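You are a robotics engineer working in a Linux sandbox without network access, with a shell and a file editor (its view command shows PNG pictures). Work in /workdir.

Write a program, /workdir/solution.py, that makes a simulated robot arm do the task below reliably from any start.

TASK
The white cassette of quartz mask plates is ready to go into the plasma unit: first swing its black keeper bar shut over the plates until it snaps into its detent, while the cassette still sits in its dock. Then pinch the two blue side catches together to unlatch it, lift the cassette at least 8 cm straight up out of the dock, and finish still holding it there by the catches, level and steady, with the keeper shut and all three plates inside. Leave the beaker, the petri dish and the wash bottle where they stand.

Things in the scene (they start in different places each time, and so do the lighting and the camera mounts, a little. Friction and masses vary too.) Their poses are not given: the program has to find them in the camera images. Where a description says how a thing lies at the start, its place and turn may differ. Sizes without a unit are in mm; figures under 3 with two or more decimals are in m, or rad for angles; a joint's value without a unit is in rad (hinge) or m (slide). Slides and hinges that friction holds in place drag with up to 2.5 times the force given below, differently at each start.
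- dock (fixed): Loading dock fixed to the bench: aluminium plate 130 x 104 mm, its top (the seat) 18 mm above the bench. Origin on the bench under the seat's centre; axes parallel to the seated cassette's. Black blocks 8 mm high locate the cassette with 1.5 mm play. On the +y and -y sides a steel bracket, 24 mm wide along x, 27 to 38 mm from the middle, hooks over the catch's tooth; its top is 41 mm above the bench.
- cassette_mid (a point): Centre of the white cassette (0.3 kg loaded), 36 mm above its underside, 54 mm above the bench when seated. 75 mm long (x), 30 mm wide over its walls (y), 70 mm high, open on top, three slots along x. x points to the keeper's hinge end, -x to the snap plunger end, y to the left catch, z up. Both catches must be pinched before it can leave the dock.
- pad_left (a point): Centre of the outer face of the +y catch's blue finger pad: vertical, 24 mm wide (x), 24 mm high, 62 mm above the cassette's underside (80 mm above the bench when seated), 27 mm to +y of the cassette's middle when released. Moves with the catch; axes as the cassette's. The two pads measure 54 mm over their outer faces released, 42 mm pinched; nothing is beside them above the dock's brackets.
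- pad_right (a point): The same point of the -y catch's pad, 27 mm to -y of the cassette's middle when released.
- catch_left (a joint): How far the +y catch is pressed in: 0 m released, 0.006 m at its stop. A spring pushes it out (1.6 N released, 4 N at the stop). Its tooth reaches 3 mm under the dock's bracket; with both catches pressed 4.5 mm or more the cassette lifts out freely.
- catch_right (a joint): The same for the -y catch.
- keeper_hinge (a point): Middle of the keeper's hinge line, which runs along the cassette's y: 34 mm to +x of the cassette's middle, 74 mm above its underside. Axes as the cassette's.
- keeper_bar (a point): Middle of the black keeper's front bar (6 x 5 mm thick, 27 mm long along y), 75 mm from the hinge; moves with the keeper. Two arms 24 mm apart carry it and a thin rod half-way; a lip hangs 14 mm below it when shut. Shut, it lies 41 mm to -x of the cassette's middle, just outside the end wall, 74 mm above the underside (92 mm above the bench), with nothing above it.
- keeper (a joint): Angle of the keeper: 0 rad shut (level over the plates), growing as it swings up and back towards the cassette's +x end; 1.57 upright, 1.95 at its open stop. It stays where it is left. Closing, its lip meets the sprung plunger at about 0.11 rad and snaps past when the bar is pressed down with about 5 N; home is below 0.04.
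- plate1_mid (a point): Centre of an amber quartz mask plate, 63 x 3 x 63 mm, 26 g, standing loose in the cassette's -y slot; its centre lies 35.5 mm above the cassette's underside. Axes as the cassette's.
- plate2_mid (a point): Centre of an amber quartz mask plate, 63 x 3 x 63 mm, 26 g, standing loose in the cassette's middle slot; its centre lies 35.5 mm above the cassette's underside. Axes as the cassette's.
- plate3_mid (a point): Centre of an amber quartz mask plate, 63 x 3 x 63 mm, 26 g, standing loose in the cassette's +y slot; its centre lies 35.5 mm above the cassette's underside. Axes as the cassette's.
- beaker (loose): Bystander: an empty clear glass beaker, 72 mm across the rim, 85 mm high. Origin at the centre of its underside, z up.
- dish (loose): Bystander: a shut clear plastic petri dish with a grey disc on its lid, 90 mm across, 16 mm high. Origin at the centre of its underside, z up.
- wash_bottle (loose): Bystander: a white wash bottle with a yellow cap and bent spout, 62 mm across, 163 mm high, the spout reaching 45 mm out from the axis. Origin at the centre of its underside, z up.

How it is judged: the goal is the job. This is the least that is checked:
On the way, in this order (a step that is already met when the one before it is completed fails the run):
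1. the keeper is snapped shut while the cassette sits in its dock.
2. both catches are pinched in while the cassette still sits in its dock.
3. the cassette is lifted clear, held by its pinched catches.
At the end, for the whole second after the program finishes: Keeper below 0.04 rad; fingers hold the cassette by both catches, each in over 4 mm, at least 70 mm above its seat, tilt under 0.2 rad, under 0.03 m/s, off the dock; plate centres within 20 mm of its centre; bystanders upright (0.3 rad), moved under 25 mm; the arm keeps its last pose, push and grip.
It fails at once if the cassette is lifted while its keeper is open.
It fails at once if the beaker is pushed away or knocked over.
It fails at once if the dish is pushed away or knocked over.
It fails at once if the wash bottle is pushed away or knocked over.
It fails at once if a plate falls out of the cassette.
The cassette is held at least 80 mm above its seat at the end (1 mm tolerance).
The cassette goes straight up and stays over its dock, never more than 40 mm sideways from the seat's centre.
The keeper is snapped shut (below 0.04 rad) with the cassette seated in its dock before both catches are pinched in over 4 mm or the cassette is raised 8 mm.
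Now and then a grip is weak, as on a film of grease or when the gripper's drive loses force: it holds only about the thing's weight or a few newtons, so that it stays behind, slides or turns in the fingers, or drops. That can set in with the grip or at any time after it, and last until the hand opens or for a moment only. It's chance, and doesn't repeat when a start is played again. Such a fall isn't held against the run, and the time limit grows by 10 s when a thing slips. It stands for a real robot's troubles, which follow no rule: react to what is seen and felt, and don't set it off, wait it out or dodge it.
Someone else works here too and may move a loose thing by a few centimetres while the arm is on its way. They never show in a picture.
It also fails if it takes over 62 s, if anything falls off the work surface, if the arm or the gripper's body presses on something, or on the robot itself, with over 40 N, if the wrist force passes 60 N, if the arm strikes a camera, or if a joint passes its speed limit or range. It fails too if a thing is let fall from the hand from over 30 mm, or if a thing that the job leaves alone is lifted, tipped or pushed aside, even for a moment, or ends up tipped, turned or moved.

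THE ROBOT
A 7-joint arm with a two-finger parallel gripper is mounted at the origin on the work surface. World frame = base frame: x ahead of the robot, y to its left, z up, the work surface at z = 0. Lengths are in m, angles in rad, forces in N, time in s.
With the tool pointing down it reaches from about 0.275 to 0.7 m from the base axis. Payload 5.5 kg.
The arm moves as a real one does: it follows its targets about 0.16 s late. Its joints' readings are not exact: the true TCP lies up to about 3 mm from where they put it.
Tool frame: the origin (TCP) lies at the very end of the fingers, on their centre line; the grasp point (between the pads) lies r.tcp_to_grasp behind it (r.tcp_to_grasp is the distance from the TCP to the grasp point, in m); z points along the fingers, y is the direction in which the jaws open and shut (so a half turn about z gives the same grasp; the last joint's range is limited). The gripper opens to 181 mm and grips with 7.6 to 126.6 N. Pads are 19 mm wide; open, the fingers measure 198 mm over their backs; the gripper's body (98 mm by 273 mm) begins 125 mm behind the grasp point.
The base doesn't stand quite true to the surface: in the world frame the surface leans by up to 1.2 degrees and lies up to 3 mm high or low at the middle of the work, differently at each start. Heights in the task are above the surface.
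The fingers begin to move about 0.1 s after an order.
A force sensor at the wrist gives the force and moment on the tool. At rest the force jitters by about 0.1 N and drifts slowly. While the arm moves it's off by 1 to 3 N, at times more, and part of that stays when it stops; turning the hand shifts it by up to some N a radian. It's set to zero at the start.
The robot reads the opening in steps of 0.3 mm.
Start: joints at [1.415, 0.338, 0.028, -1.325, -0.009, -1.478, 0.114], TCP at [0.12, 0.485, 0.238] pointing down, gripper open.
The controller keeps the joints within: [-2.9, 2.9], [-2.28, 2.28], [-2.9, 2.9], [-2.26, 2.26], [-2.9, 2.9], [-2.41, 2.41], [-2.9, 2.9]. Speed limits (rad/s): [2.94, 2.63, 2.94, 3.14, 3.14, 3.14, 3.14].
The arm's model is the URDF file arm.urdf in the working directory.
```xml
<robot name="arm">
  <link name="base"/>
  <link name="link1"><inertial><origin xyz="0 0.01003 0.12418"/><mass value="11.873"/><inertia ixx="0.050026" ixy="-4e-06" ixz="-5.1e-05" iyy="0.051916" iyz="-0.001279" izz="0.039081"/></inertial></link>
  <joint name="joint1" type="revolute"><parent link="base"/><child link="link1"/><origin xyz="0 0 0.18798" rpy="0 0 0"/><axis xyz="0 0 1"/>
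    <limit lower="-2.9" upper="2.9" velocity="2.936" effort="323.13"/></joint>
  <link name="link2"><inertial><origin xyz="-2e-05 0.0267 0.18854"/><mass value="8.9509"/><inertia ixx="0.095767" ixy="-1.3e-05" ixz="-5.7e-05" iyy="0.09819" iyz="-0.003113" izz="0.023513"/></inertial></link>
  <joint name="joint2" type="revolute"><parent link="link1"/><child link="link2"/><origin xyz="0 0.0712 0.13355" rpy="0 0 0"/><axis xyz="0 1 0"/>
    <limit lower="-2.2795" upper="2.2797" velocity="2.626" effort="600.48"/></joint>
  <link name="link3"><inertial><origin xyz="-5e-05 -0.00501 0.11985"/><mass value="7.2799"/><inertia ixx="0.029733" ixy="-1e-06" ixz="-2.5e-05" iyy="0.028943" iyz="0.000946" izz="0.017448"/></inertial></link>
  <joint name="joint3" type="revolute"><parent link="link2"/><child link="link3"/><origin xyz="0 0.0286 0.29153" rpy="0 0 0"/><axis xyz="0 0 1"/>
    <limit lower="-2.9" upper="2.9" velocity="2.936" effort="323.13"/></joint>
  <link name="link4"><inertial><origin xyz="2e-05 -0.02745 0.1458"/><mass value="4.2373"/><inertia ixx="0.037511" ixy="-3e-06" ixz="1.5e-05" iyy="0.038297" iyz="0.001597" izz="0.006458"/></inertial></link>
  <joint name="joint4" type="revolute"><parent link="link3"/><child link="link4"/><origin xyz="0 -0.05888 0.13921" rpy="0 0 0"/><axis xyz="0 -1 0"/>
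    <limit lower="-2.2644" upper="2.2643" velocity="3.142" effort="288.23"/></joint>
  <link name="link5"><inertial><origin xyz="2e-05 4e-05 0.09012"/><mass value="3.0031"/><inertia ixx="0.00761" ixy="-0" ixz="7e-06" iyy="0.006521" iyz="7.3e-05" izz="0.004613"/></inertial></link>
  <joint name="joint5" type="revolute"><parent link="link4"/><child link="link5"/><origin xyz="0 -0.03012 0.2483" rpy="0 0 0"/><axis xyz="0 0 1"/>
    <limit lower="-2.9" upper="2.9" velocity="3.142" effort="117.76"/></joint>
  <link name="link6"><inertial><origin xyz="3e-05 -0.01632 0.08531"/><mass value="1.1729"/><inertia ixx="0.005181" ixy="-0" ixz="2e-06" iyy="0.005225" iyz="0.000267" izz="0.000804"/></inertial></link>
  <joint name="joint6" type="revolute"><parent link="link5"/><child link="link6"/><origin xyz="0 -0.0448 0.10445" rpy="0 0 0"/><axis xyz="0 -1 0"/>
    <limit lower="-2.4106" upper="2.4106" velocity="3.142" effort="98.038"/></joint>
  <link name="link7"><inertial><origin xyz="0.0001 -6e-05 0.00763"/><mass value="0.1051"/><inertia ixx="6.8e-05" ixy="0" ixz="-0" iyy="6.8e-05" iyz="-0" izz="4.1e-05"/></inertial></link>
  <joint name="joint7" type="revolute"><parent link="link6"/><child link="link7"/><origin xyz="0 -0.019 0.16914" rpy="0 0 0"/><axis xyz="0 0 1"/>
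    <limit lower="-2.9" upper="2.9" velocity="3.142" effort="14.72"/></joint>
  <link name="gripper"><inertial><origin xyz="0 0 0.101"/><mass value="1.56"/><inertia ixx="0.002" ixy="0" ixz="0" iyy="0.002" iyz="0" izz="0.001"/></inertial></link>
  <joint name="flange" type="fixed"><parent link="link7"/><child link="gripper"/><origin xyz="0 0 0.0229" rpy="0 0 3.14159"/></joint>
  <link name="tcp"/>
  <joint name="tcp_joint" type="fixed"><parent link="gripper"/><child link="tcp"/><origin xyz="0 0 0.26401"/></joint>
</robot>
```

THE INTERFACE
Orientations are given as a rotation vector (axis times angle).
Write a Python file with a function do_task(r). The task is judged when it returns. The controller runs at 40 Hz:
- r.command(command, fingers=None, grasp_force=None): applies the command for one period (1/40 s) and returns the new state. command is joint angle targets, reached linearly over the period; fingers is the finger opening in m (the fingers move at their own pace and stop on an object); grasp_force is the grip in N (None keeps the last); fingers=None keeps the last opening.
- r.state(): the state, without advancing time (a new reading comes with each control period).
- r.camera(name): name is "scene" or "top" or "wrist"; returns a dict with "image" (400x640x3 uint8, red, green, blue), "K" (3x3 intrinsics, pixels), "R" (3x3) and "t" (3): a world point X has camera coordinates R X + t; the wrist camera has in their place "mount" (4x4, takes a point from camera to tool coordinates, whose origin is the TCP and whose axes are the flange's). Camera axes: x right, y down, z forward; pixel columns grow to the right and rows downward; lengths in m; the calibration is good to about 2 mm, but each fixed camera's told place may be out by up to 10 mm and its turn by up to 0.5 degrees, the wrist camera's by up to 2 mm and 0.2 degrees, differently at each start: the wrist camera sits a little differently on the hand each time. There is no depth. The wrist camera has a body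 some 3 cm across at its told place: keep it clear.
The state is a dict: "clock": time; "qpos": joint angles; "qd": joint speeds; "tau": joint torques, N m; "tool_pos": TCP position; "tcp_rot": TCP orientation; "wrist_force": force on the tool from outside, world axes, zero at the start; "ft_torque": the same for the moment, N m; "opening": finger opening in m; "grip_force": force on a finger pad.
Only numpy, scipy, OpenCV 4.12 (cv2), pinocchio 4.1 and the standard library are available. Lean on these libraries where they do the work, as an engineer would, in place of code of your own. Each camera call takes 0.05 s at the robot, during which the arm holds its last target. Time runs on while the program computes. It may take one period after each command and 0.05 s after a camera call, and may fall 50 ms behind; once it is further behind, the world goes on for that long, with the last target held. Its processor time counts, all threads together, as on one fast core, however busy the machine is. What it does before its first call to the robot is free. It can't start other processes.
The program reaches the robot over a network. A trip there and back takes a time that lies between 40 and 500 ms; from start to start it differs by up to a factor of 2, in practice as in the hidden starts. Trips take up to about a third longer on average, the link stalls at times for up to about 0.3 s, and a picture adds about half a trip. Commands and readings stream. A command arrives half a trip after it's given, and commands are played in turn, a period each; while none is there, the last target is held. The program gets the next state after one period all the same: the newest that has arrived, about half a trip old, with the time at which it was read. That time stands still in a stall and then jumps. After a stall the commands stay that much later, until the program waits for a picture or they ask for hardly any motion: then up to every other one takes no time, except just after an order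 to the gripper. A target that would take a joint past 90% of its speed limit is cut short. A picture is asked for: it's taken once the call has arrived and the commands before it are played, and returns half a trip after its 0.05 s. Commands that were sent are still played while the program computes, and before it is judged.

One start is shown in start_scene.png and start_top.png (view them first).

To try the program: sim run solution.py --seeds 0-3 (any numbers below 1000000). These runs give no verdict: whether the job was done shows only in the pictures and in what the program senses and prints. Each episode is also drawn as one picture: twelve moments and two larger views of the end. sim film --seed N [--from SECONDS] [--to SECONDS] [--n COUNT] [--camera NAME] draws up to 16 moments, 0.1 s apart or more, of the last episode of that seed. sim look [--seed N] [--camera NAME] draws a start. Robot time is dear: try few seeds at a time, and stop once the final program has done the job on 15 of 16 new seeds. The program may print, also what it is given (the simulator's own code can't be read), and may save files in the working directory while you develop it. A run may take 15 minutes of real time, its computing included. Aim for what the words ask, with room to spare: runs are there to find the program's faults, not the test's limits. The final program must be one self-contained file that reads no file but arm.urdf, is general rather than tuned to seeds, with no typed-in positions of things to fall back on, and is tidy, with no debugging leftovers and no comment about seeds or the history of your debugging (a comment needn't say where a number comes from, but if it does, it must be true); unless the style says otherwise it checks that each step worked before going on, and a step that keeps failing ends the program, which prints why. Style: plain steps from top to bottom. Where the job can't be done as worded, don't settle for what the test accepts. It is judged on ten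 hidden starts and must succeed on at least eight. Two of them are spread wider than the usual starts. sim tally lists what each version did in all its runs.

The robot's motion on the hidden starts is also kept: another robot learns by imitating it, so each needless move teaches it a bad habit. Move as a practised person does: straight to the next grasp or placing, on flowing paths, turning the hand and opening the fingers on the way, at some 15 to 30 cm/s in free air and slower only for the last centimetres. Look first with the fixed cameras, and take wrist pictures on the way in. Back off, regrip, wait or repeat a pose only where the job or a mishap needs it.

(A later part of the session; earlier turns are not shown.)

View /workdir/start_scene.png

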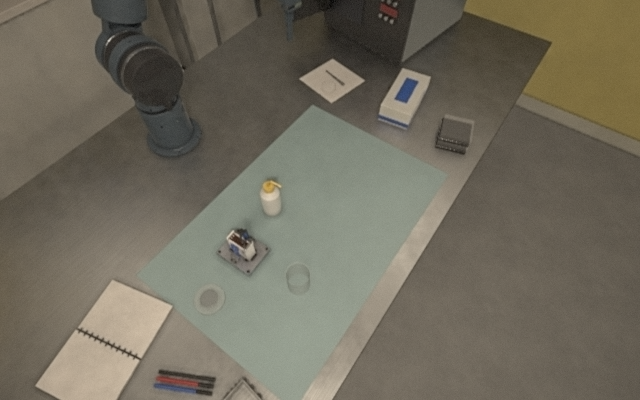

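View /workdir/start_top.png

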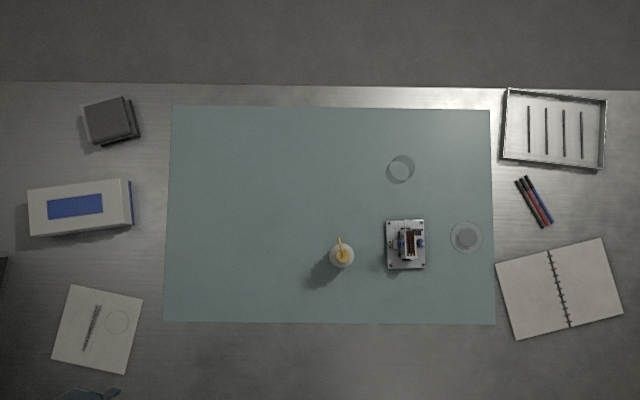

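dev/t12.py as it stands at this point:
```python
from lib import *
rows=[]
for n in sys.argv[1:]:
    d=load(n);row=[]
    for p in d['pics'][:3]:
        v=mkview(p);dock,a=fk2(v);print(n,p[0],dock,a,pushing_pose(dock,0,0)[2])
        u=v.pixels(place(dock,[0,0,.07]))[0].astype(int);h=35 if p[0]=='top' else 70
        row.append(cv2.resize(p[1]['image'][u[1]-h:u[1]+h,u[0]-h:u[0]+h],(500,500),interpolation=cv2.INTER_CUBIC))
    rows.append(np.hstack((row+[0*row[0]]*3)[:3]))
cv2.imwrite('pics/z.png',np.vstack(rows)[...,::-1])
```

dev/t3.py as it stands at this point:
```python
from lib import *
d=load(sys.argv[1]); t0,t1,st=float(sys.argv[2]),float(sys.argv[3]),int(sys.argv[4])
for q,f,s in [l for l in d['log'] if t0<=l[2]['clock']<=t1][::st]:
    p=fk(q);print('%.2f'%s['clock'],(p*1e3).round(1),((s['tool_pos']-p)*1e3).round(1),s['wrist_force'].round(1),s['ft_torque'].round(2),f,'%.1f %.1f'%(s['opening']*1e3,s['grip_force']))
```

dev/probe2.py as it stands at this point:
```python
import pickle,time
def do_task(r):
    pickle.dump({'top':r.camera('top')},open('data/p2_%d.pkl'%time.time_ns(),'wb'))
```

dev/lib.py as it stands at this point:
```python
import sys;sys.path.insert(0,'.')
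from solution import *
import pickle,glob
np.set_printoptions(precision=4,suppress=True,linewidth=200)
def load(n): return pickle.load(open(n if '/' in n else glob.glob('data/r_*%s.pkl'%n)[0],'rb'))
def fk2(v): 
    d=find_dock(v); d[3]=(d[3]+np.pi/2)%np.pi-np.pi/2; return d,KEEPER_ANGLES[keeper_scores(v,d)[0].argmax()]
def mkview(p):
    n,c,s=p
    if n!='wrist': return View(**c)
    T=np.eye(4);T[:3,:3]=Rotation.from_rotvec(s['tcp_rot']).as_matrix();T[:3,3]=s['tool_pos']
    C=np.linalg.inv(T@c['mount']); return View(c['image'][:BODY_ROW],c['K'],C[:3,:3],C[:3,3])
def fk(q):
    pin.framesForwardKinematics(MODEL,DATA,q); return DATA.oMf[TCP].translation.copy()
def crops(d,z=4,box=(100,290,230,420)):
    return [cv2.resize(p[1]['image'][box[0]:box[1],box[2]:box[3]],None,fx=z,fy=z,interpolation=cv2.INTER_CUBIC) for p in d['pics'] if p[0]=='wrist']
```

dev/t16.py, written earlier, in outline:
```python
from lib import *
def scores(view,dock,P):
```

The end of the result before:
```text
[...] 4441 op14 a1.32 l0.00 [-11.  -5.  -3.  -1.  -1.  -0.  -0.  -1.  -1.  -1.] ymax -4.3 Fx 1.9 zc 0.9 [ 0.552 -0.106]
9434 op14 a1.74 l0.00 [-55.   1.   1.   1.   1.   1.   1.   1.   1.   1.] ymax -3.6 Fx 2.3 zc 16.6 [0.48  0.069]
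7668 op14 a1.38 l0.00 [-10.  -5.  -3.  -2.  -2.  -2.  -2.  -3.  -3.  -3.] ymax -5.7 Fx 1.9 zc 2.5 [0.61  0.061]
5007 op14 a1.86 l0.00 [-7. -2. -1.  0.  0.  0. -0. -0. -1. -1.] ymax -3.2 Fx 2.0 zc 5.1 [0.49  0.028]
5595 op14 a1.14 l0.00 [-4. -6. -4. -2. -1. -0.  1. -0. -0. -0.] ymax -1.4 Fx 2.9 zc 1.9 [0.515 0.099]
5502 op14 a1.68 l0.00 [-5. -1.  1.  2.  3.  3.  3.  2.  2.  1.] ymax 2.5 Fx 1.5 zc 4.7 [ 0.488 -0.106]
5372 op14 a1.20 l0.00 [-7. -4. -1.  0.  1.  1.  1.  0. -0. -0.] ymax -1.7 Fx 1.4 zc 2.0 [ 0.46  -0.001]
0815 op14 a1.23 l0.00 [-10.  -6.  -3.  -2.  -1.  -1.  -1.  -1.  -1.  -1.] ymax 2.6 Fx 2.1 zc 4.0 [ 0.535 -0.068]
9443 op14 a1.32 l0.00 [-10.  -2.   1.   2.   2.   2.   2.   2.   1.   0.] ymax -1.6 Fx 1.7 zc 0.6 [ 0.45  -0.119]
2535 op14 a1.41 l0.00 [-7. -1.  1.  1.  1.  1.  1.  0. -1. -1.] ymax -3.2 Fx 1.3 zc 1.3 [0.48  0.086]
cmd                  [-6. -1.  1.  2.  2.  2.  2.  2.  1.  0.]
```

```bash
cd /workdir; python dev/t12.py 9434; python dev/t3.py 9434 3.0 7 3; sim film --seed 28 --from 3.2 --to 5.4 --n 12 --camera wrist
```

View /workdir/pics/z.png

```text
9434 top [ 0.4714  0.0775 -0.0005 -0.55  ] 1.8299999999999998 0.09398225145328326
9434 wrist [ 0.4802  0.069  -0.0011 -0.5622] 1.74 0.09344943473423514
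9434 wrist [ 0.4791  0.0689 -0.0005 -0.5609] 1.77 0.09401294075309707
3.02 [447.5  92.1 203.3] [ 2.3 -0.6  2.1] [-0.4  0.   0.2] [-0.01 -0.01 -0.01] None 100.0 0.0
3.08 [440.9  95.8 198.9] [ 8.9 -4.4  6.3] [-0.6 -0.1 -0.2] [-0.03  0.   -0.01] None 97.6 0.0
3.15 [432.  100.9 193.1] [17.8 -9.5 12.2] [-0.2 -0.  -0. ] [-0.02 -0.01 -0.02] None 86.6 0.0
3.23 [423.  106.1 187.2] [ 25.4 -13.9  15.8] [ 1.6 -0.5  1.5] [-0.12 -0.19 -0.02] None 69.3 0.0
3.31 [414.1 111.2 181.2] [ 27.7 -16.3  15.8] [ 0.9 -0.7  0.6] [-0.06 -0.09 -0.01] None 53.2 0.0
3.38 [407.1 115.2 174.5] [ 25.5 -16.1  16.7] [ 0.1 -0.3 -0.1] [-0.05  0.    0.01] None 36.8 0.0
3.45 [404.2 116.9 166.5] [ 20.9 -13.3  20.2] [0.1 0.2 0.1] [-0.04 -0.   -0.02] None 22.5 0.0
3.53 [403.9 117.1 157.6] [12.5 -8.  23.2] [0.  0.4 0.3] [0.02 0.05 0.  ] None 15.5 0.0
3.62 [404.  117.  148.9] [ 6.2 -3.9 24.9] [-1.1  1.   0.4] [0.04 0.08 0.  ] None 14.3 0.0
3.68 [405.8 115.9 143.6] [ 2.  -1.  23.6] [-1.2  0.3  0.2] [ 0.03  0.07 -0.  ] None 14.0 0.0
3.77 [410.6 112.9 144.5] [-3.6  3.  15.1] [ 0.2  0.1 -0.2] [-0.    0.04 -0.  ] None 14.0 0.0
3.84 [417.3 108.7 148. ] [-10.4   7.3   4.6] [-0.9 -0.  -0.7] [-0.04  0.02 -0.01] None 14.0 0.0
3.91 [424.4 104.2 150.9] [-17.   11.3  -2.5] [1.3 1.6 0.9] [ 0.15 -0.22 -0.02] None 14.0 0.0
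3.99 [431.9  99.5 152.8] [-22.8  12.2  -7.7] [-2.2  0.  -0.9] [-0.06  0.19  0.  ] None 14.0 0.0
4.07 [439.3  94.8 154.4] [-22.8  13.4  -7.5] [-0.6  0.1  0.1] [-0.03  0.04  0.  ] None 14.0 0.0
4.14 [446.5  90.2 156.7] [-21.3  13.8  -6.5] [0.1 0.3 0.6] [-0.01 -0.02 -0.  ] None 14.0 0.0
4.22 [453.8  85.7 159.4] [-20.5  13.7  -6.8] [-0.1  0.3  0. ] [-0.01 -0.03 -0.01] None 14.0 0.0
4.28 [461.2  81.  161.3] [-21.6  14.1  -7. ] [-0.6 -0.5 -0. ] [-0.01 -0.02 -0.02] None 14.0 0.0
4.37 [468.7  76.3 162. ] [-21.3  13.6  -5.3] [-0.5 -0.4  0.2] [-0.03 -0.02 -0.  ] None 14.0 0.0
4.44 [476.2  71.6 161.2] [-21.3  13.9  -2.2] [-0.3  0.3 -0.1] [-0.05 -0.01  0.  ] None 14.0 0.0
4.52 [483.2  67.1 158.3] [-20.8  13.8   2.3] [-0.6 -0.1  0.7] [-0.03 -0.01 -0.01] None 14.0 0.0
4.58 [489.6  63.1 153.6] [-20.5  13.9   7.4] [-0.6  0.1  0.8] [-0.05 -0.01 -0.  ] None 14.0 0.0
4.67 [495.4  59.5 147.9] [-18.1  12.7  11.9] [-0.4  0.9  0.4] [ 0.04  0.   -0.01] None 14.0 0.0
4.74 [500.4  56.3 141.2] [-17.2  10.8  15.4] [-0.1  0.3  1. ] [-0.05 -0.07 -0.  ] None 14.0 0.0
4.82 [504.7  53.6 133.8] [-17.   9.  18.] [-0.5  0.1  0.7] [-0.05  0.04 -0.01] None 14.0 0.0
4.89 [508.2  51.4 125.9] [-14.2   7.7  20. ] [-0.3  0.1  0.6] [-0.03 -0.05 -0.  ] None 14.0 0.0
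4.97 [511.   49.6 117.6] [-11.6   6.4  21.7] [0.  0.4 0.3] [-0.04 -0.03 -0.01] None 14.0 0.0
5.04 [512.8  48.5 110. ] [-8.6  5.  22. ] [-0.5 -0.3  0.3] [-0.05  0.01 -0.02] None 14.0 0.0
5.12 [513.6  48.  106. ] [-4.1  3.8 19.3] [-2.1 -0.7 11.4] [-0.47  0.24  0.  ] None 14.0 4.3
5.19 [513.5  48.  105.4] [ 0.3  2.7 13.7] [-11.9   9.9  24.4] [ 2.67  3.03 -0.02] None 14.0 11.6
5.26 [507.8  51.7 107.6] [ 7.4 -1.4  6.4] [-13.7  11.3   9.7] [ 2.72  3.56 -0.14] None 14.0 14.7
5.34 [501.6  55.6 113.6] [14.5 -5.5 -4. ] [-8.9 14.5 25. ] [ 3.7   2.4  -0.17] None 14.0 11.7
5.42 [501.1  55.9 124.5] [ 13.7  -5.8 -16.6] [-1.1 12.6 20.8] [ 3.31  0.18 -0.1 ] None 14.0 10.7
5.49 [501.1  55.9 135.7] [  9.7  -4.6 -27.5] [-0.7  0.6 -5.2] [ 0.38  0.14 -0.09] None 14.0 4.2
5.57 [501.1  55.9 147. ] [  4.8  -3.3 -33.4] [ 1.6  1.7 -1.4] [ 0.24 -0.24 -0.  ] None 14.0 0.3
5.64 [501.1  55.9 158.2] [ -1.3  -3.3 -36. ] [-1.9 -0.6 -0.5] [-0.05  0.15 -0.02] None 14.0 0.0
5.72 [501.1  55.9 169.5] [ -1.6  -2.9 -35.7] [-0.9 -0.   0. ] [-0.    0.01 -0.01] None 14.0 0.0
5.79 [501.1  55.9 180.7] [ -0.6  -2.6 -35.1] [-0.3  0.6 -0.1] [-0.01 -0.04  0.01] None 14.0 0.0
5.86 [501.1  55.9 188.4] [ -0.4  -2.7 -32.9] [-0.7 -0.  -0. ] [-0.01 -0.02  0.  ] None 14.0 0.0
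5.93 [501.1  55.9 188.9] [ -0.4  -2.9 -22.4] [-0.5 -0.2 -0.1] [-0.02 -0.01 -0.  ] None 14.0 0.0
6.01 [501.  56. 189.] [  0.3  -2.9 -12.4] [-0.4 -0.2  1.1] [-0.03 -0.01 -0.01] None 14.0 0.0
6.09 [500.2  56.5 189.3] [ 1.8 -3.1 -5.6] [0.2 0.3 0.8] [-0.01 -0.02 -0.01] None 14.0 0.0
6.17 [497.6  58.2 190.3] [ 4.  -4.4 -4. ] [ 0.1 -0.2  0.8] [-0.03 -0.02 -0.  ] None 20.1 0.0
6.24 [492.4  61.4 192.3] [ 8.2 -7.2 -5.1] [-0.2 -0.1 -0.3] [-0.04  0.02 -0.  ] None 34.0 0.0
6.32 [485.   66.1 195.1] [ 15.1 -10.5  -6.5] [-0.2 -0.  -0.8] [-0.08 -0.01  0.  ] None 50.2 0.0
6.38 [476.5  71.4 198.3] [ 23.3 -13.4  -6.9] [ 1.  -0.4  0.3] [-0.04 -0.13 -0.02] None 64.4 0.0
6.46 [468.8  76.2 201.3] [ 26.4 -14.7  -7.2] [ 1.  -0.6  0.6] [-0.07 -0.11 -0.  ] None 80.9 0.0
6.54 [463.2  79.7 203.4] [ 22.2 -12.8  -6.7] [-0.4  0.3  0. ] [-0.02 -0.01 -0.01] None 95.8 0.0
6.62 [460.2  81.6 204.5] [16.5 -9.5 -4.7] [-0.3  0.4  0.3] [ 0.    0.04 -0.  ] None 99.1 0.0
6.69 [459.2  82.3 204.9] [10.5 -5.5 -1.9] [-0.5  0.7  0.3] [0.01 0.08 0.01] None 99.7 0.0
6.77 [459.   82.4 205. ] [ 5.8 -2.2  0.3] [-1.   0.5  1. ] [ 0.03  0.06 -0.02] None 100.0 0.0
6.84 [459.   82.4 205. ] [ 2.9 -0.5  1.2] [-0.1  0.3  0.5] [ 0.01  0.05 -0.01] None 100.0 0.0
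picture: /workdir/pics/part_4_28.png
```

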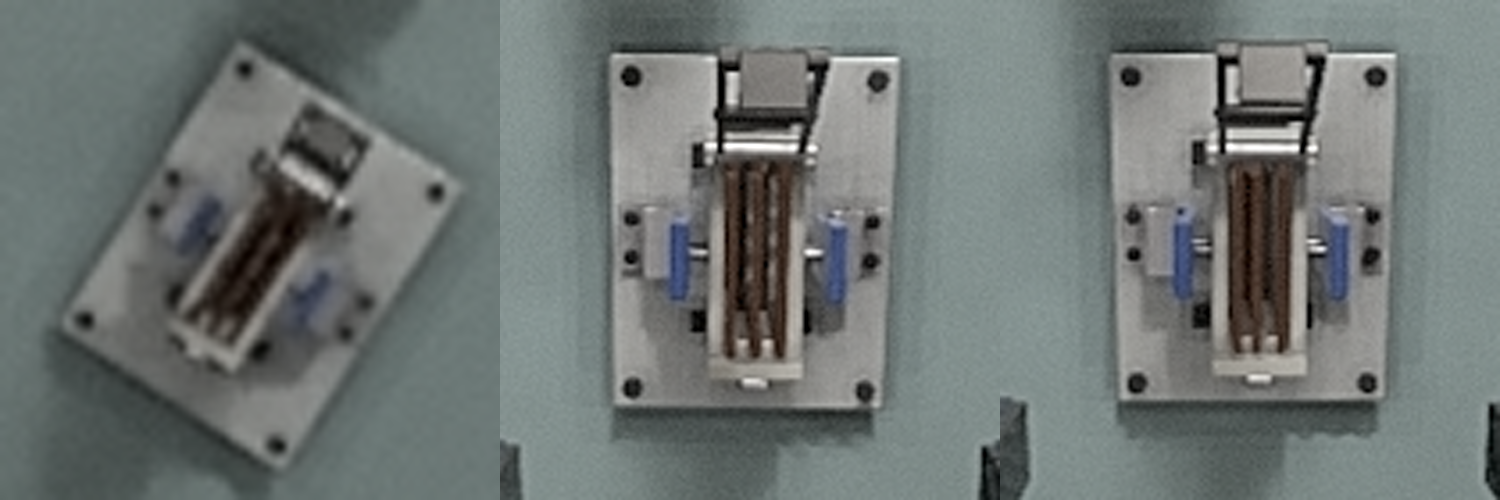

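```bash
cd /workdir; cat > dev/probe2.py <<'E'
import pickle,time
def do_task(r):
    pickle.dump({'top':r.camera('top'),'scene':r.camera('scene')},open('data/p3_%d.pkl'%time.time_ns(),'wb'))
E
sim run dev/probe2.py --seeds 12-39 | tail -1
cat > dev/t16.py <<'E'
from lib import *
ang=KEEPER_ANGLES
def scores(view,dock,P):
    d0,dw,a0,aw,floor=P
    corners = np.array([HINGE + KEEPER_BOXES @ keeper_axes(a) for a in ang])
    uv = np.concatenate([view.pixels(place(f, corners)) for f in (dock,dock+HALF_TURN)])
    low = np.maximum(uv.min((0, 1, 2)), 0).astype(int); high = uv.max((0, 1, 2)).astype(int) + 2
    w=np.s_[low[1]:high[1], low[0]:high[0]]
    plate=place(dock,BARE_DOCK)
    usual=np.median(view.sample(view.grey,plate)); tint=np.median(view.sample(view.amber,plate))
    if view.K[0,0]>350 and view.K[0,0]<400: usual=np.median(view.grey[w]); tint=max(tint,0)
    b=np.clip(np.minimum(np.maximum((usual-d0-view.grey[w])/dw,floor),(a0-np.maximum(view.amber[w]-.5*tint,view.blue[w]))/aw),-1,1)
    black=cv2.resize(b,None,fx=3,fy=3);S=[]
    for boxes in ((uv - low + 0.5) * 3).astype(np.int32):
        mask = np.zeros(black.shape, np.uint8)
        for box in boxes: cv2.fillConvexPoly(mask, cv2.convexHull(box), 1)
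        S.append(cv2.mean(black, mask)[0] * np.sqrt(cv2.countNonZero(mask))/3)
    return np.reshape(S,(2,-1))
def prep(v):
    k=find_dock(v)
    if k is None: return v,None
    k[3]=(k[3]+np.pi/2)%np.pi-np.pi/2;return v,k
pairs={}
for f in sorted(glob.glob('data/r_*'))[2:]:
    d=load(f);k=d['pics'][0][1]['t'][0]
    if k not in pairs: pairs[k]=[f[-8:-4]]+[prep(mkview(p)) for p in d['pics'][:2]]
sc={}
for f in glob.glob('data/p[03]_*'):
    d=load(f);sc[d['top']['t'][0]]=View(**d['scene'])
if __name__=='__main__':
  print(len(pairs),len(sc),sum(k in sc for k in pairs),'scene dock found',sum(find_dock(v) is not None for v in sc.values()))
  tops=[prep(View(**load(f)['top'])) for f in sorted(glob.glob('data/p2_*'))]
  mg=lambda s:s[0].max()-s[1].max()
  for P in ((.38,.3,.12,.07,-1),(.38,.3,.12,.07,-.3),(.38,.3,.12,.07,0),(.25,.4,.12,.07,-.3),(.25,.4,.12,.07,-.1),(.15,.5,.1,.07,-.3),(.1,.6,.1,.07,-.2),(.1,.6,.12,.07,-.5)):
    T=[scores(*p[1],P) for p in pairs.values()];W=[scores(*p[2],P) for p in pairs.values()];O=[scores(*t,P) for t in tops]
    print(P,'\n top',np.sort([mg(s) for s in T+O])[:5].round(1),'wrist',np.sort([mg(s) for s in W])[:5].round(1),'sum',np.sort([mg(a+b) for a,b in zip(T,W)])[:4].round(1))
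    print(' dis',[(p[0],round(float(ang[a[0].argmax()]),2),round(float(ang[b[0].argmax()]),2)) for p,a,b in zip(pairs.values(),T,W) if abs(a[0].argmax()-b[0].argmax())>4])
E
python dev/t16.py
```

```text
28 run
38 40 38 scene dock found 8
(0.38, 0.3, 0.12, 0.07, -1) 
 top [-0.1  0.6  1.1  1.2  1.2] wrist [-6.5  0.6  2.6  3.1  4.2] sum [-2.3  4.8  7.   7.3]
 dis [('5641', 1.47, 1.74), ('4822', 1.44, 1.77)]
(0.38, 0.3, 0.12, 0.07, -0.3) 
 top [-0.3  0.1  0.1  0.3  0.6] wrist [-0.7  2.   2.1  2.8  3. ] sum [2.7 4.1 4.7 5.7]
 dis [('5641', 1.47, 1.74), ('4822', 1.44, 1.77)]
(0.38, 0.3, 0.12, 0.07, 0) 
 top [-0.8 -0.3 -0.1  0.   0.2] wrist [1.2 2.  2.4 2.4 2.4] sum [1.9 3.8 4.9 4.9]
 dis [('5641', 1.41, 1.92), ('4822', 1.62, 1.77)]
(0.25, 0.4, 0.12, 0.07, -0.3) 
 top [-0.6 -0.5 -0.1  0.1  0.4] wrist [-4.3  2.2  2.7  3.5  3.5] sum [-1.   5.   6.2  7.2]
 dis [('5641', 1.47, 1.74)]
(0.25, 0.4, 0.12, 0.07, -0.1) 
 top [-0.7 -0.4 -0.2  0.1  0.3] wrist [-2.4  2.5  2.6  3.2  3.3] sum [0.7 4.7 5.2 5.8]
 dis [('5641', 1.47, 1.77)]
(0.15, 0.5, 0.1, 0.07, -0.3) 
 top [-2.1 -1.3 -1.2 -0.6 -0.5] wrist [-5.8 -0.2  2.8  3.   3.1] sum [-3.1  2.9  3.2  4.5]
 dis [('6548', 1.14, 1.92), ('8304', 1.8, 1.95), ('5641', 1.47, 1.77), ('2163', 1.62, 1.95), ('5502', 1.71, 1.92), ('0815', 1.26, 1.95)]
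(0.1, 0.6, 0.1, 0.07, -0.2) 
 top [-2.1 -1.4 -1.1 -1.  -0.6] wrist [-4.6 -0.5  2.6  3.1  3.1] sum [-2.4  2.2  2.5  4.1]
 dis [('6548', 1.14, 1.92), ('1520', 1.38, 1.95), ('8304', 1.8, 1.95), ('5641', 1.47, 1.77), ('3089', 1.35, 1.92), ('2163', 1.62, 1.95), ('5502', 1.71, 1.92), ('0815', 1.26, 1.95)]
(0.1, 0.6, 0.12, 0.07, -0.5) 
 top [-0.9 -0.9 -0.3 -0.3 -0. ] wrist [-3.5  3.1  3.6  4.   4.6] sum [-1.   4.9  6.4  7.1]
 dis [('6548', 1.14, 1.92), ('8304', 1.77, 1.29), ('5641', 1.47, 1.74)]
```

```bash
cd /workdir; cat > dev/t17.py <<'E'
from t16 import *
def register(view,dock):
    dark,_=dark_spots(view)
    sh=np.arange(-34,35,2)
    frames=dock+np.c_[grid(sh,sh,[0]),np.zeros(len(sh)**2)]
    s=np.clip(view.sample(dark,place(frames,SCREWS))/.2,0,1).mean(1)+np.clip(view.sample(view.amber,place(frames,PLATE_TOPS))/.25,0,1).mean(1)+np.clip(view.sample(view.blue,place(frames,PAD_TOPS-[0,0,.008]))/.1,0,1).mean(1)*.5
    return frames[s.argmax()]
mg=lambda s:s[0].max()-s[1].max()
R={k:register(sc[k],np.r_[p[1][1][:2],0,p[1][1][3]]) for k,p in pairs.items()}
ims=[]
for k,p in pairs.items():
    v=sc[k];u=v.pixels(place(R[k],[0,0,.08]))[0].astype(int)-35
    im=cv2.resize(np.clip(np.exp(v.grey)-10,0,255).astype(np.uint8)[u[1]:u[1]+70,u[0]:u[0]+70],None,fx=3,fy=3,interpolation=cv2.INTER_CUBIC);im=cv2.cvtColor(im,cv2.COLOR_GRAY2BGR)
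    for b in v.pixels(place(R[k],np.vstack([SCREWS,HINGE]))): cv2.circle(im,((b-u+.5)*3).astype(int),2,(0,255,0),-1)
    ims.append(im)
ims+=[0*ims[0]]*2
cv2.imwrite('pics/z.png',np.vstack([np.hstack(ims[i:i+8]) for i in range(0,40,8)]))
for P in ((.38,.3,.12,.07,-1),(.38,.3,.12,.07,-.3),(.3,.3,.12,.07,-.5),(.3,.3,.18,.07,-.5),(.3,.3,.25,.07,-.5),(.2,.3,.18,.07,-.5)):
    T=[scores(*p[1],P) for p in pairs.values()];W=[scores(*p[2],P) for p in pairs.values()];S=[scores(sc[k],R[k],P) for k in pairs]
    print(P,'scene',np.sort([mg(s) for s in S])[:6].round(1),np.median([mg(s) for s in S]).round(1),'sum',np.sort([mg(a+b+c) for a,b,c in zip(T,W,S)])[:4].round(1),'top+scene',np.sort([mg(a+c) for a,b,c in zip(T,W,S)])[:4].round(1))
    print('  ',np.round([ang[c[0].argmax()]-ang[(a+b)[0].argmax()] for a,b,c in zip(T,W,S)],1))
E
python dev/t17.py
```

View /workdir/pics/z.png

```text
(0.38, 0.3, 0.12, 0.07, -1) scene [-1.  -0.9 -0.2  0.1  0.2  0.2] 2.8 sum [ 4.6  6.7  8.4 10.2] top+scene [2.2 2.5 2.6 3.9]
   [-0.1  0.  -0.1  0.5  0.   0.   0.  -0.  -0.  -0.  -0.   0.8  0.   0.   0.   0.1  0.   0.   0.   0.  -0.   0.   0.1  0.   0.   0.   0.   0.   0.   0.1  0.3 -0.2 -0.   0.   0.   0.   0.  -0.1]
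(0.38, 0.3, 0.12, 0.07, -0.3) scene [-1.3 -1.  -0.8 -0.5 -0.4 -0.4] 1.5 sum [3.7 5.4 5.9 5.9] top+scene [0.9 1.5 1.6 1.6]
   [-0.2  0.  -0.1  0.5  0.   0.   0.1  0.  -0.   0.  -0.   0.8  0.   0.   0.   0.1  0.   0.   0.   0.  -0.   0.   0.1  0.   0.   0.   0.   0.   0.   0.1  0.3 -0.2 -0.   0.  -0.   0.   0.  -0.1]
(0.3, 0.3, 0.12, 0.07, -0.5) scene [-0.5 -0.4 -0.3 -0.2  0.4  0.5] 2.4 sum [3.8 4.4 7.9 9.5] top+scene [1.8 2.1 2.2 2.7]
   [-0.1  0.  -0.1  0.5  0.   0.   0.1 -0.  -0.  -0.   0.   0.8  0.   0.   0.   0.1  0.   0.   0.   0.  -0.   0.   0.1  0.   0.   0.   0.   0.   0.   0.1  0.3 -0.2 -0.   0.  -0.   0.   0.  -0.1]
(0.3, 0.3, 0.18, 0.07, -0.5) scene [0.3 0.3 0.4 0.5 0.6 0.6] 2.4 sum [5.7 6.  6.3 7. ] top+scene [1.8 2.  2.  2.5]
   [-0.1  0.  -0.   0.4  0.   0.   0.   0.  -0.1 -0.  -0.2  0.   0.   0.1  0.   0.4  0.   0.   0.   0.   0.   0.   0.1  0.   0.   0.   0.   0.   0.   0.1  0.3 -0.2 -0.   0.   0.   0.   0.1 -0.1]
(0.3, 0.3, 0.25, 0.07, -0.5) scene [-1.2 -1.1 -0.7 -0.4 -0.3 -0. ] 1.8 sum [3.2 4.2 5.1 7. ] top+scene [1.5 1.9 1.9 2.6]
   [-0.1  0.  -0.   0.1  0.   0.   0.  -0.  -0.1 -0.  -0.2  0.1  0.   0.1  0.4  0.4  0.   0.   0.   0.   0.   0.   0.   0.   0.   0.   0.   0.   0.   0.2  0.3 -0.2 -0.   0.   0.   0.   0.1 -0.1]
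(0.2, 0.3, 0.18, 0.07, -0.5) scene [-0.2  0.2  0.8  0.9  1.   1.1] 2.6 sum [ 5.   6.7  8.5 10.3] top+scene [2.  2.1 2.9 3.1]
   [-0.1  0.   0.   0.4  0.   0.   0.  -0.  -0.  -0.  -0.2  0.   0.   0.   0.   0.4  0.   0.   0.   0.   0.   0.   0.1  0.   0.   0.   0.   0.   0.   0.1  0.3 -0.2 -0.   0.   0.   0.   0.  -0.1]
```

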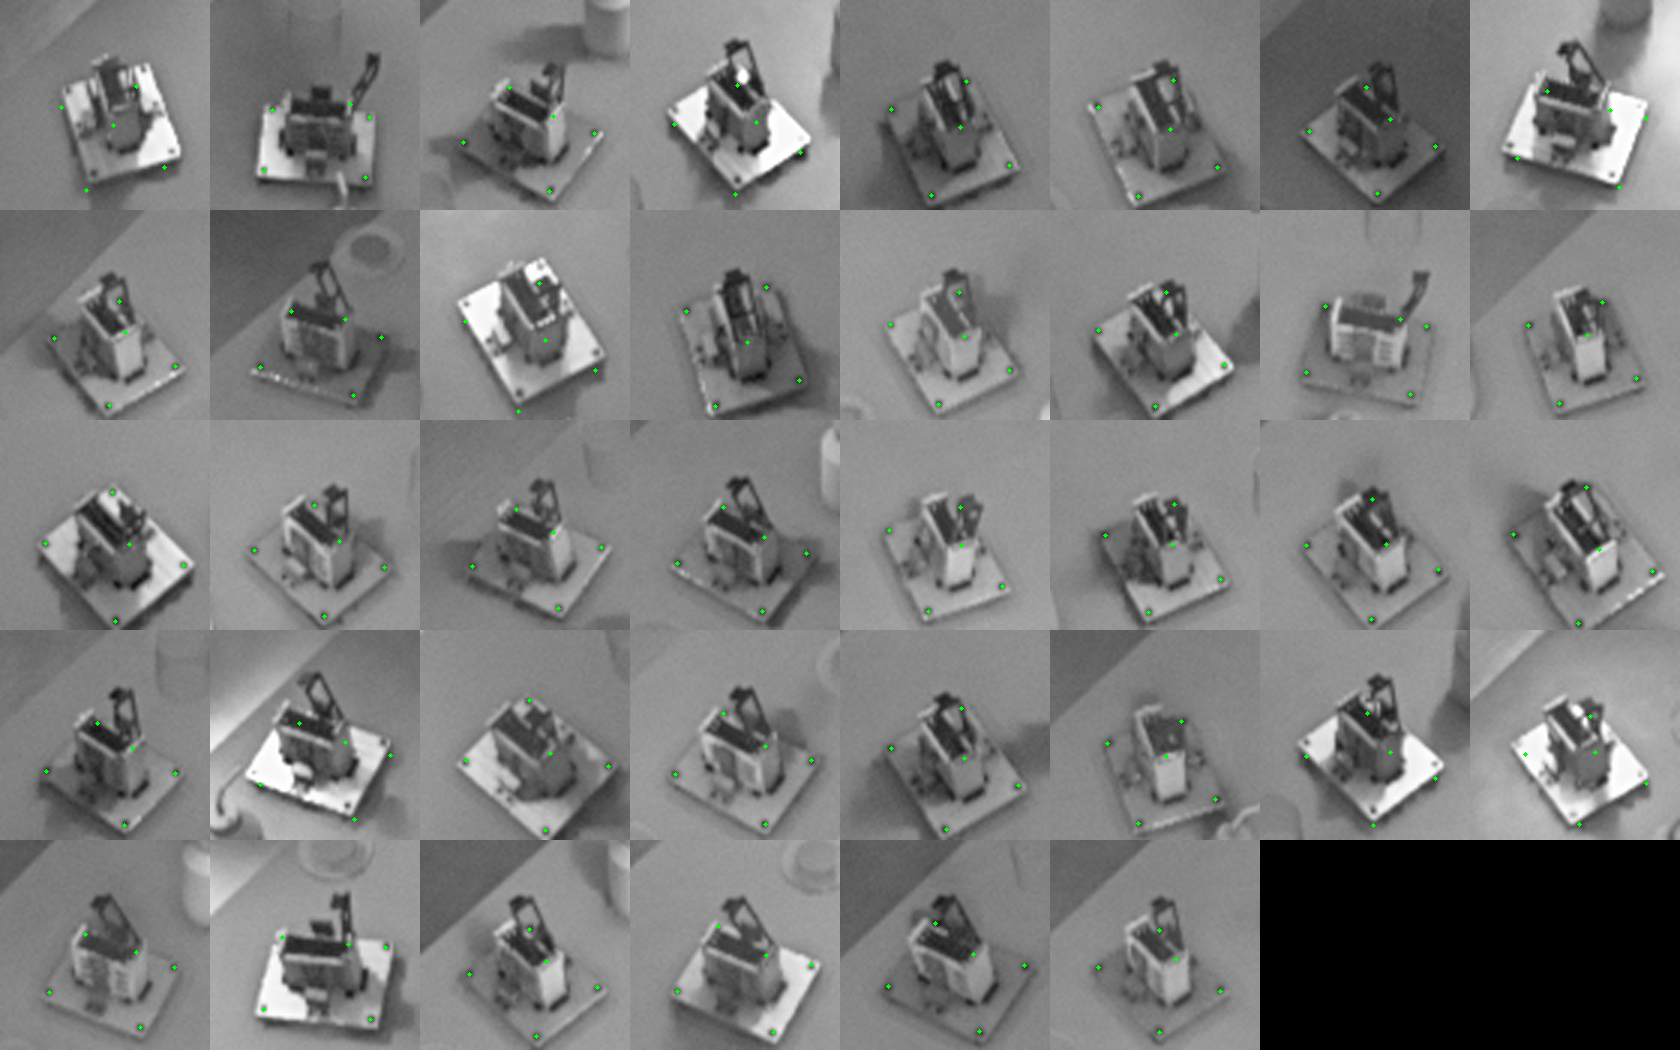

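```bash
cd /workdir; cat > dev/t17.py <<'E'
from t16 import *
def register(view,dock):
    dark=cv2.morphologyEx(cv2.GaussianBlur(view.grey,(0,0),.6),cv2.MORPH_BLACKHAT,np.ones((5,5)))
    sh=np.arange(-34,35,2)
    frames=dock+np.c_[grid(sh,sh,[0]),np.zeros(len(sh)**2)]
    s=np.clip(view.sample(dark,place(frames,SCREWS))/.35,0,1).mean(1)+np.clip(view.sample(view.amber,place(frames,PLATE_TOPS))/.25,0,1).mean(1)
    return frames[s.argmax()]
def scores(view,dock,P):
    d0,dw,a0,aw,floor,tk,pc=P
    corners = np.array([HINGE + KEEPER_BOXES @ keeper_axes(a) for a in ang])
    uv = np.concatenate([view.pixels(place(f, corners)) for f in (dock,dock+HALF_TURN)])
    low = np.maximum(uv.min((0, 1, 2)), 0).astype(int); high = uv.max((0, 1, 2)).astype(int) + 2
    w=np.s_[low[1]:high[1], low[0]:high[0]]
    usual=np.percentile(view.grey[w],pc); tint=np.median(view.sample(view.amber,place(dock,BARE_DOCK)))
    b=np.clip(np.minimum(np.maximum((usual-d0-view.grey[w])/dw,floor),(a0-np.maximum(view.amber[w]-tk*tint,view.blue[w]))/aw),-1,1)
    black=cv2.resize(b,None,fx=3,fy=3);S=[]
    for boxes in ((uv - low + 0.5) * 3).astype(np.int32):
        mask = np.zeros(black.shape, np.uint8)
        for box in boxes: cv2.fillConvexPoly(mask, cv2.convexHull(box), 1)
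        S.append(cv2.mean(black, mask)[0] * np.sqrt(cv2.countNonZero(mask))/3)
    return np.reshape(S,(2,-1))
mg=lambda s:s[0].max()-s[1].max()
R={k:register(sc[k],np.r_[p[1][1][:2],0,p[1][1][3]]) for k,p in pairs.items()}
ims=[]
for k,p in pairs.items():
    v=sc[k];u=v.pixels(place(R[k],[0,0,.08]))[0].astype(int)-35
    im=cv2.resize(np.clip(np.exp(v.grey)-10,0,255).astype(np.uint8)[u[1]:u[1]+70,u[0]:u[0]+70],None,fx=2,fy=2,interpolation=cv2.INTER_CUBIC);im=cv2.cvtColor(im,cv2.COLOR_GRAY2BGR)
    for b in v.pixels(place(R[k],np.vstack([SCREWS,HINGE]))): cv2.circle(im,((b-u+.5)*2).astype(int),1,(0,255,0),-1)
    ims.append(im)
ims+=[0*ims[0]]*2
cv2.imwrite('pics/z.png',np.vstack([np.hstack(ims[i:i+8]) for i in range(0,40,8)]))
f=lambda L:np.sort([mg(s) for s in L])[:4].round(1)
for P in ((.3,.3,.18,.07,-.5,.5,60),(.3,.3,.18,.07,-.5,0,60),(.3,.3,.15,.07,-.5,.5,60),(.3,.3,.15,.07,-.5,.5,50),(.35,.3,.15,.07,-.5,.5,70),(.3,.3,.14,.07,-.5,1,60),(.3,.3,.15,.07,-.7,.5,60)):
    T=np.array([scores(*p[1],P) for p in pairs.values()]);W=np.array([scores(*p[2],P) for p in pairs.values()]);S=np.array([scores(sc[k],R[k],P) for k in pairs])
    print(P,'T',f(T),'S',f(S),'W',f(W),'T+S',f(T+S),'all',f(T+S+W),'half',f(T+S+W/2))
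    A=ang[np.array([T,S,W])[:,:,0].argmax(2)].T; j=ang[(T+S+W)[:,0].argmax(1)]
    print('  ',[(p[0],a.round(2).tolist(),round(float(b),2)) for p,a,b in zip(pairs.values(),A,j) if np.ptp(a)>.2])
E
python dev/t17.py
```

View /workdir/pics/z.png

```text
(0.3, 0.3, 0.18, 0.07, -0.5, 0.5, 60) T [-0.3  0.5  1.   1. ] S [0.3 0.5 0.6 0.7] W [1.6 2.3 2.9 3.2] T+S [1.6 1.7 2.  2.3] all [5.6 5.8 8.6 8.6] half [3.6 4.3 6.3 6.6]
   [('6548', [1.14, 1.65, 1.14], 1.14), ('3109', [1.23, 1.02, 1.2], 1.2), ('7434', [1.68, 1.47, 1.68], 1.68), ('5641', [1.41, 1.83, 1.62], 1.41), ('4822', [1.44, 1.77, 1.74], 1.74), ('9434', [1.68, 1.89, 1.71], 1.83), ('7668', [1.38, 1.65, 1.38], 1.38)]
(0.3, 0.3, 0.18, 0.07, -0.5, 0, 60) T [-0.3  0.4  0.8  0.9] S [-0.2 -0.   0.1  0.3] W [0.5 1.4 2.9 3.7] T+S [1.4 1.5 1.6 2. ] all [5.3 5.4 6.9 8.4] half [3.5 3.8 5.  6.3]
   [('6548', [1.14, 1.65, 1.14], 1.14), ('3109', [1.26, 1.05, 1.2], 1.2), ('6467', [1.23, 1.95, 1.17], 1.2), ('0554', [1.8, 1.8, 1.38], 1.83), ('5641', [1.41, 1.83, 1.74], 1.41), ('4822', [1.44, 1.77, 1.77], 1.74), ('9434', [1.68, 1.89, 1.71], 1.83), ('7668', [1.38, 1.68, 1.38], 1.38)]
(0.3, 0.3, 0.15, 0.07, -0.5, 0.5, 60) T [-0.3  0.8  1.5  1.5] S [-0.   0.2  0.3  0.7] W [1.3 2.5 3.1 3.3] T+S [1.5 1.8 2.1 2.2] all [5.2 6.1 7.6 9.1] half [3.3 4.  6.1 6.3]
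   [('6548', [1.14, 1.65, 1.14], 1.14), ('3109', [1.23, 1.02, 1.2], 1.2), ('7434', [1.68, 1.47, 1.68], 1.68), ('5641', [1.41, 1.83, 1.74], 1.74), ('4822', [1.44, 1.8, 1.77], 1.74), ('7668', [1.41, 1.65, 1.38], 1.38)]
(0.3, 0.3, 0.15, 0.07, -0.5, 0.5, 50) T [-0.1  1.4  1.4  1.4] S [-0.1  0.   0.2  0.2] W [1.6 2.1 2.4 3.6] T+S [1.4 1.4 2.1 2.2] all [4.3 4.6 6.3 6.7] half [2.8 3.6 4.3 5.5]
   [('6548', [1.14, 1.65, 1.14], 1.14), ('3109', [1.23, 1.02, 1.2], 1.2), ('7434', [1.68, 1.47, 1.68], 1.68), ('5641', [1.41, 1.83, 1.74], 1.41), ('4822', [1.44, 1.8, 1.74], 1.74), ('7668', [1.41, 1.65, 1.38], 1.38)]
(0.35, 0.3, 0.15, 0.07, -0.5, 0.5, 70) T [-0.3  0.8  1.5  1.5] S [-0.3  0.1  0.2  0.6] W [0.4 2.6 3.3 3.5] T+S [1.4 1.8 2.  2.4] all [ 4.9  5.3  7.8 10. ] half [3.1 4.  6.1 6.9]
   [('6548', [1.14, 1.65, 1.14], 1.14), ('3109', [1.23, 1.02, 1.2], 1.2), ('7434', [1.68, 1.47, 1.68], 1.68), ('5641', [1.41, 1.83, 1.74], 1.74), ('4822', [1.44, 1.8, 1.77], 1.74), ('7668', [1.41, 1.65, 1.38], 1.38)]
(0.3, 0.3, 0.14, 0.07, -0.5, 1, 60) T [-0.2  0.8  1.7  1.8] S [0.3 0.4 0.5 0.6] W [1.3 2.2 2.8 3.1] T+S [1.6 1.8 2.8 2.9] all [5.4 6.8 8.9 9.5] half [3.7 4.3 7.1 7.1]
   [('6548', [1.14, 1.65, 1.14], 1.14), ('3109', [1.23, 1.02, 1.2], 1.2), ('7434', [1.68, 1.47, 1.68], 1.68), ('5641', [1.41, 1.83, 1.74], 1.74), ('4822', [1.44, 1.77, 1.77], 1.74), ('7668', [1.41, 1.65, 1.38], 1.38)]
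(0.3, 0.3, 0.15, 0.07, -0.7, 0.5, 60) T [-0.1  1.1  1.7  1.8] S [0.1 0.1 0.7 0.8] W [0.  2.1 3.  3.6] T+S [2.  2.2 2.4 2.7] all [ 5.5  8.1  8.8 10.6] half [4.4 4.7 6.7 7.5]
   [('6548', [1.14, 1.65, 1.14], 1.14), ('3109', [1.23, 1.02, 1.2], 1.2), ('7434', [1.68, 1.47, 1.68], 1.68), ('5641', [1.47, 1.83, 1.74], 1.74), ('4822', [1.44, 1.8, 1.77], 1.74), ('7668', [1.41, 1.65, 1.38], 1.38)]
```

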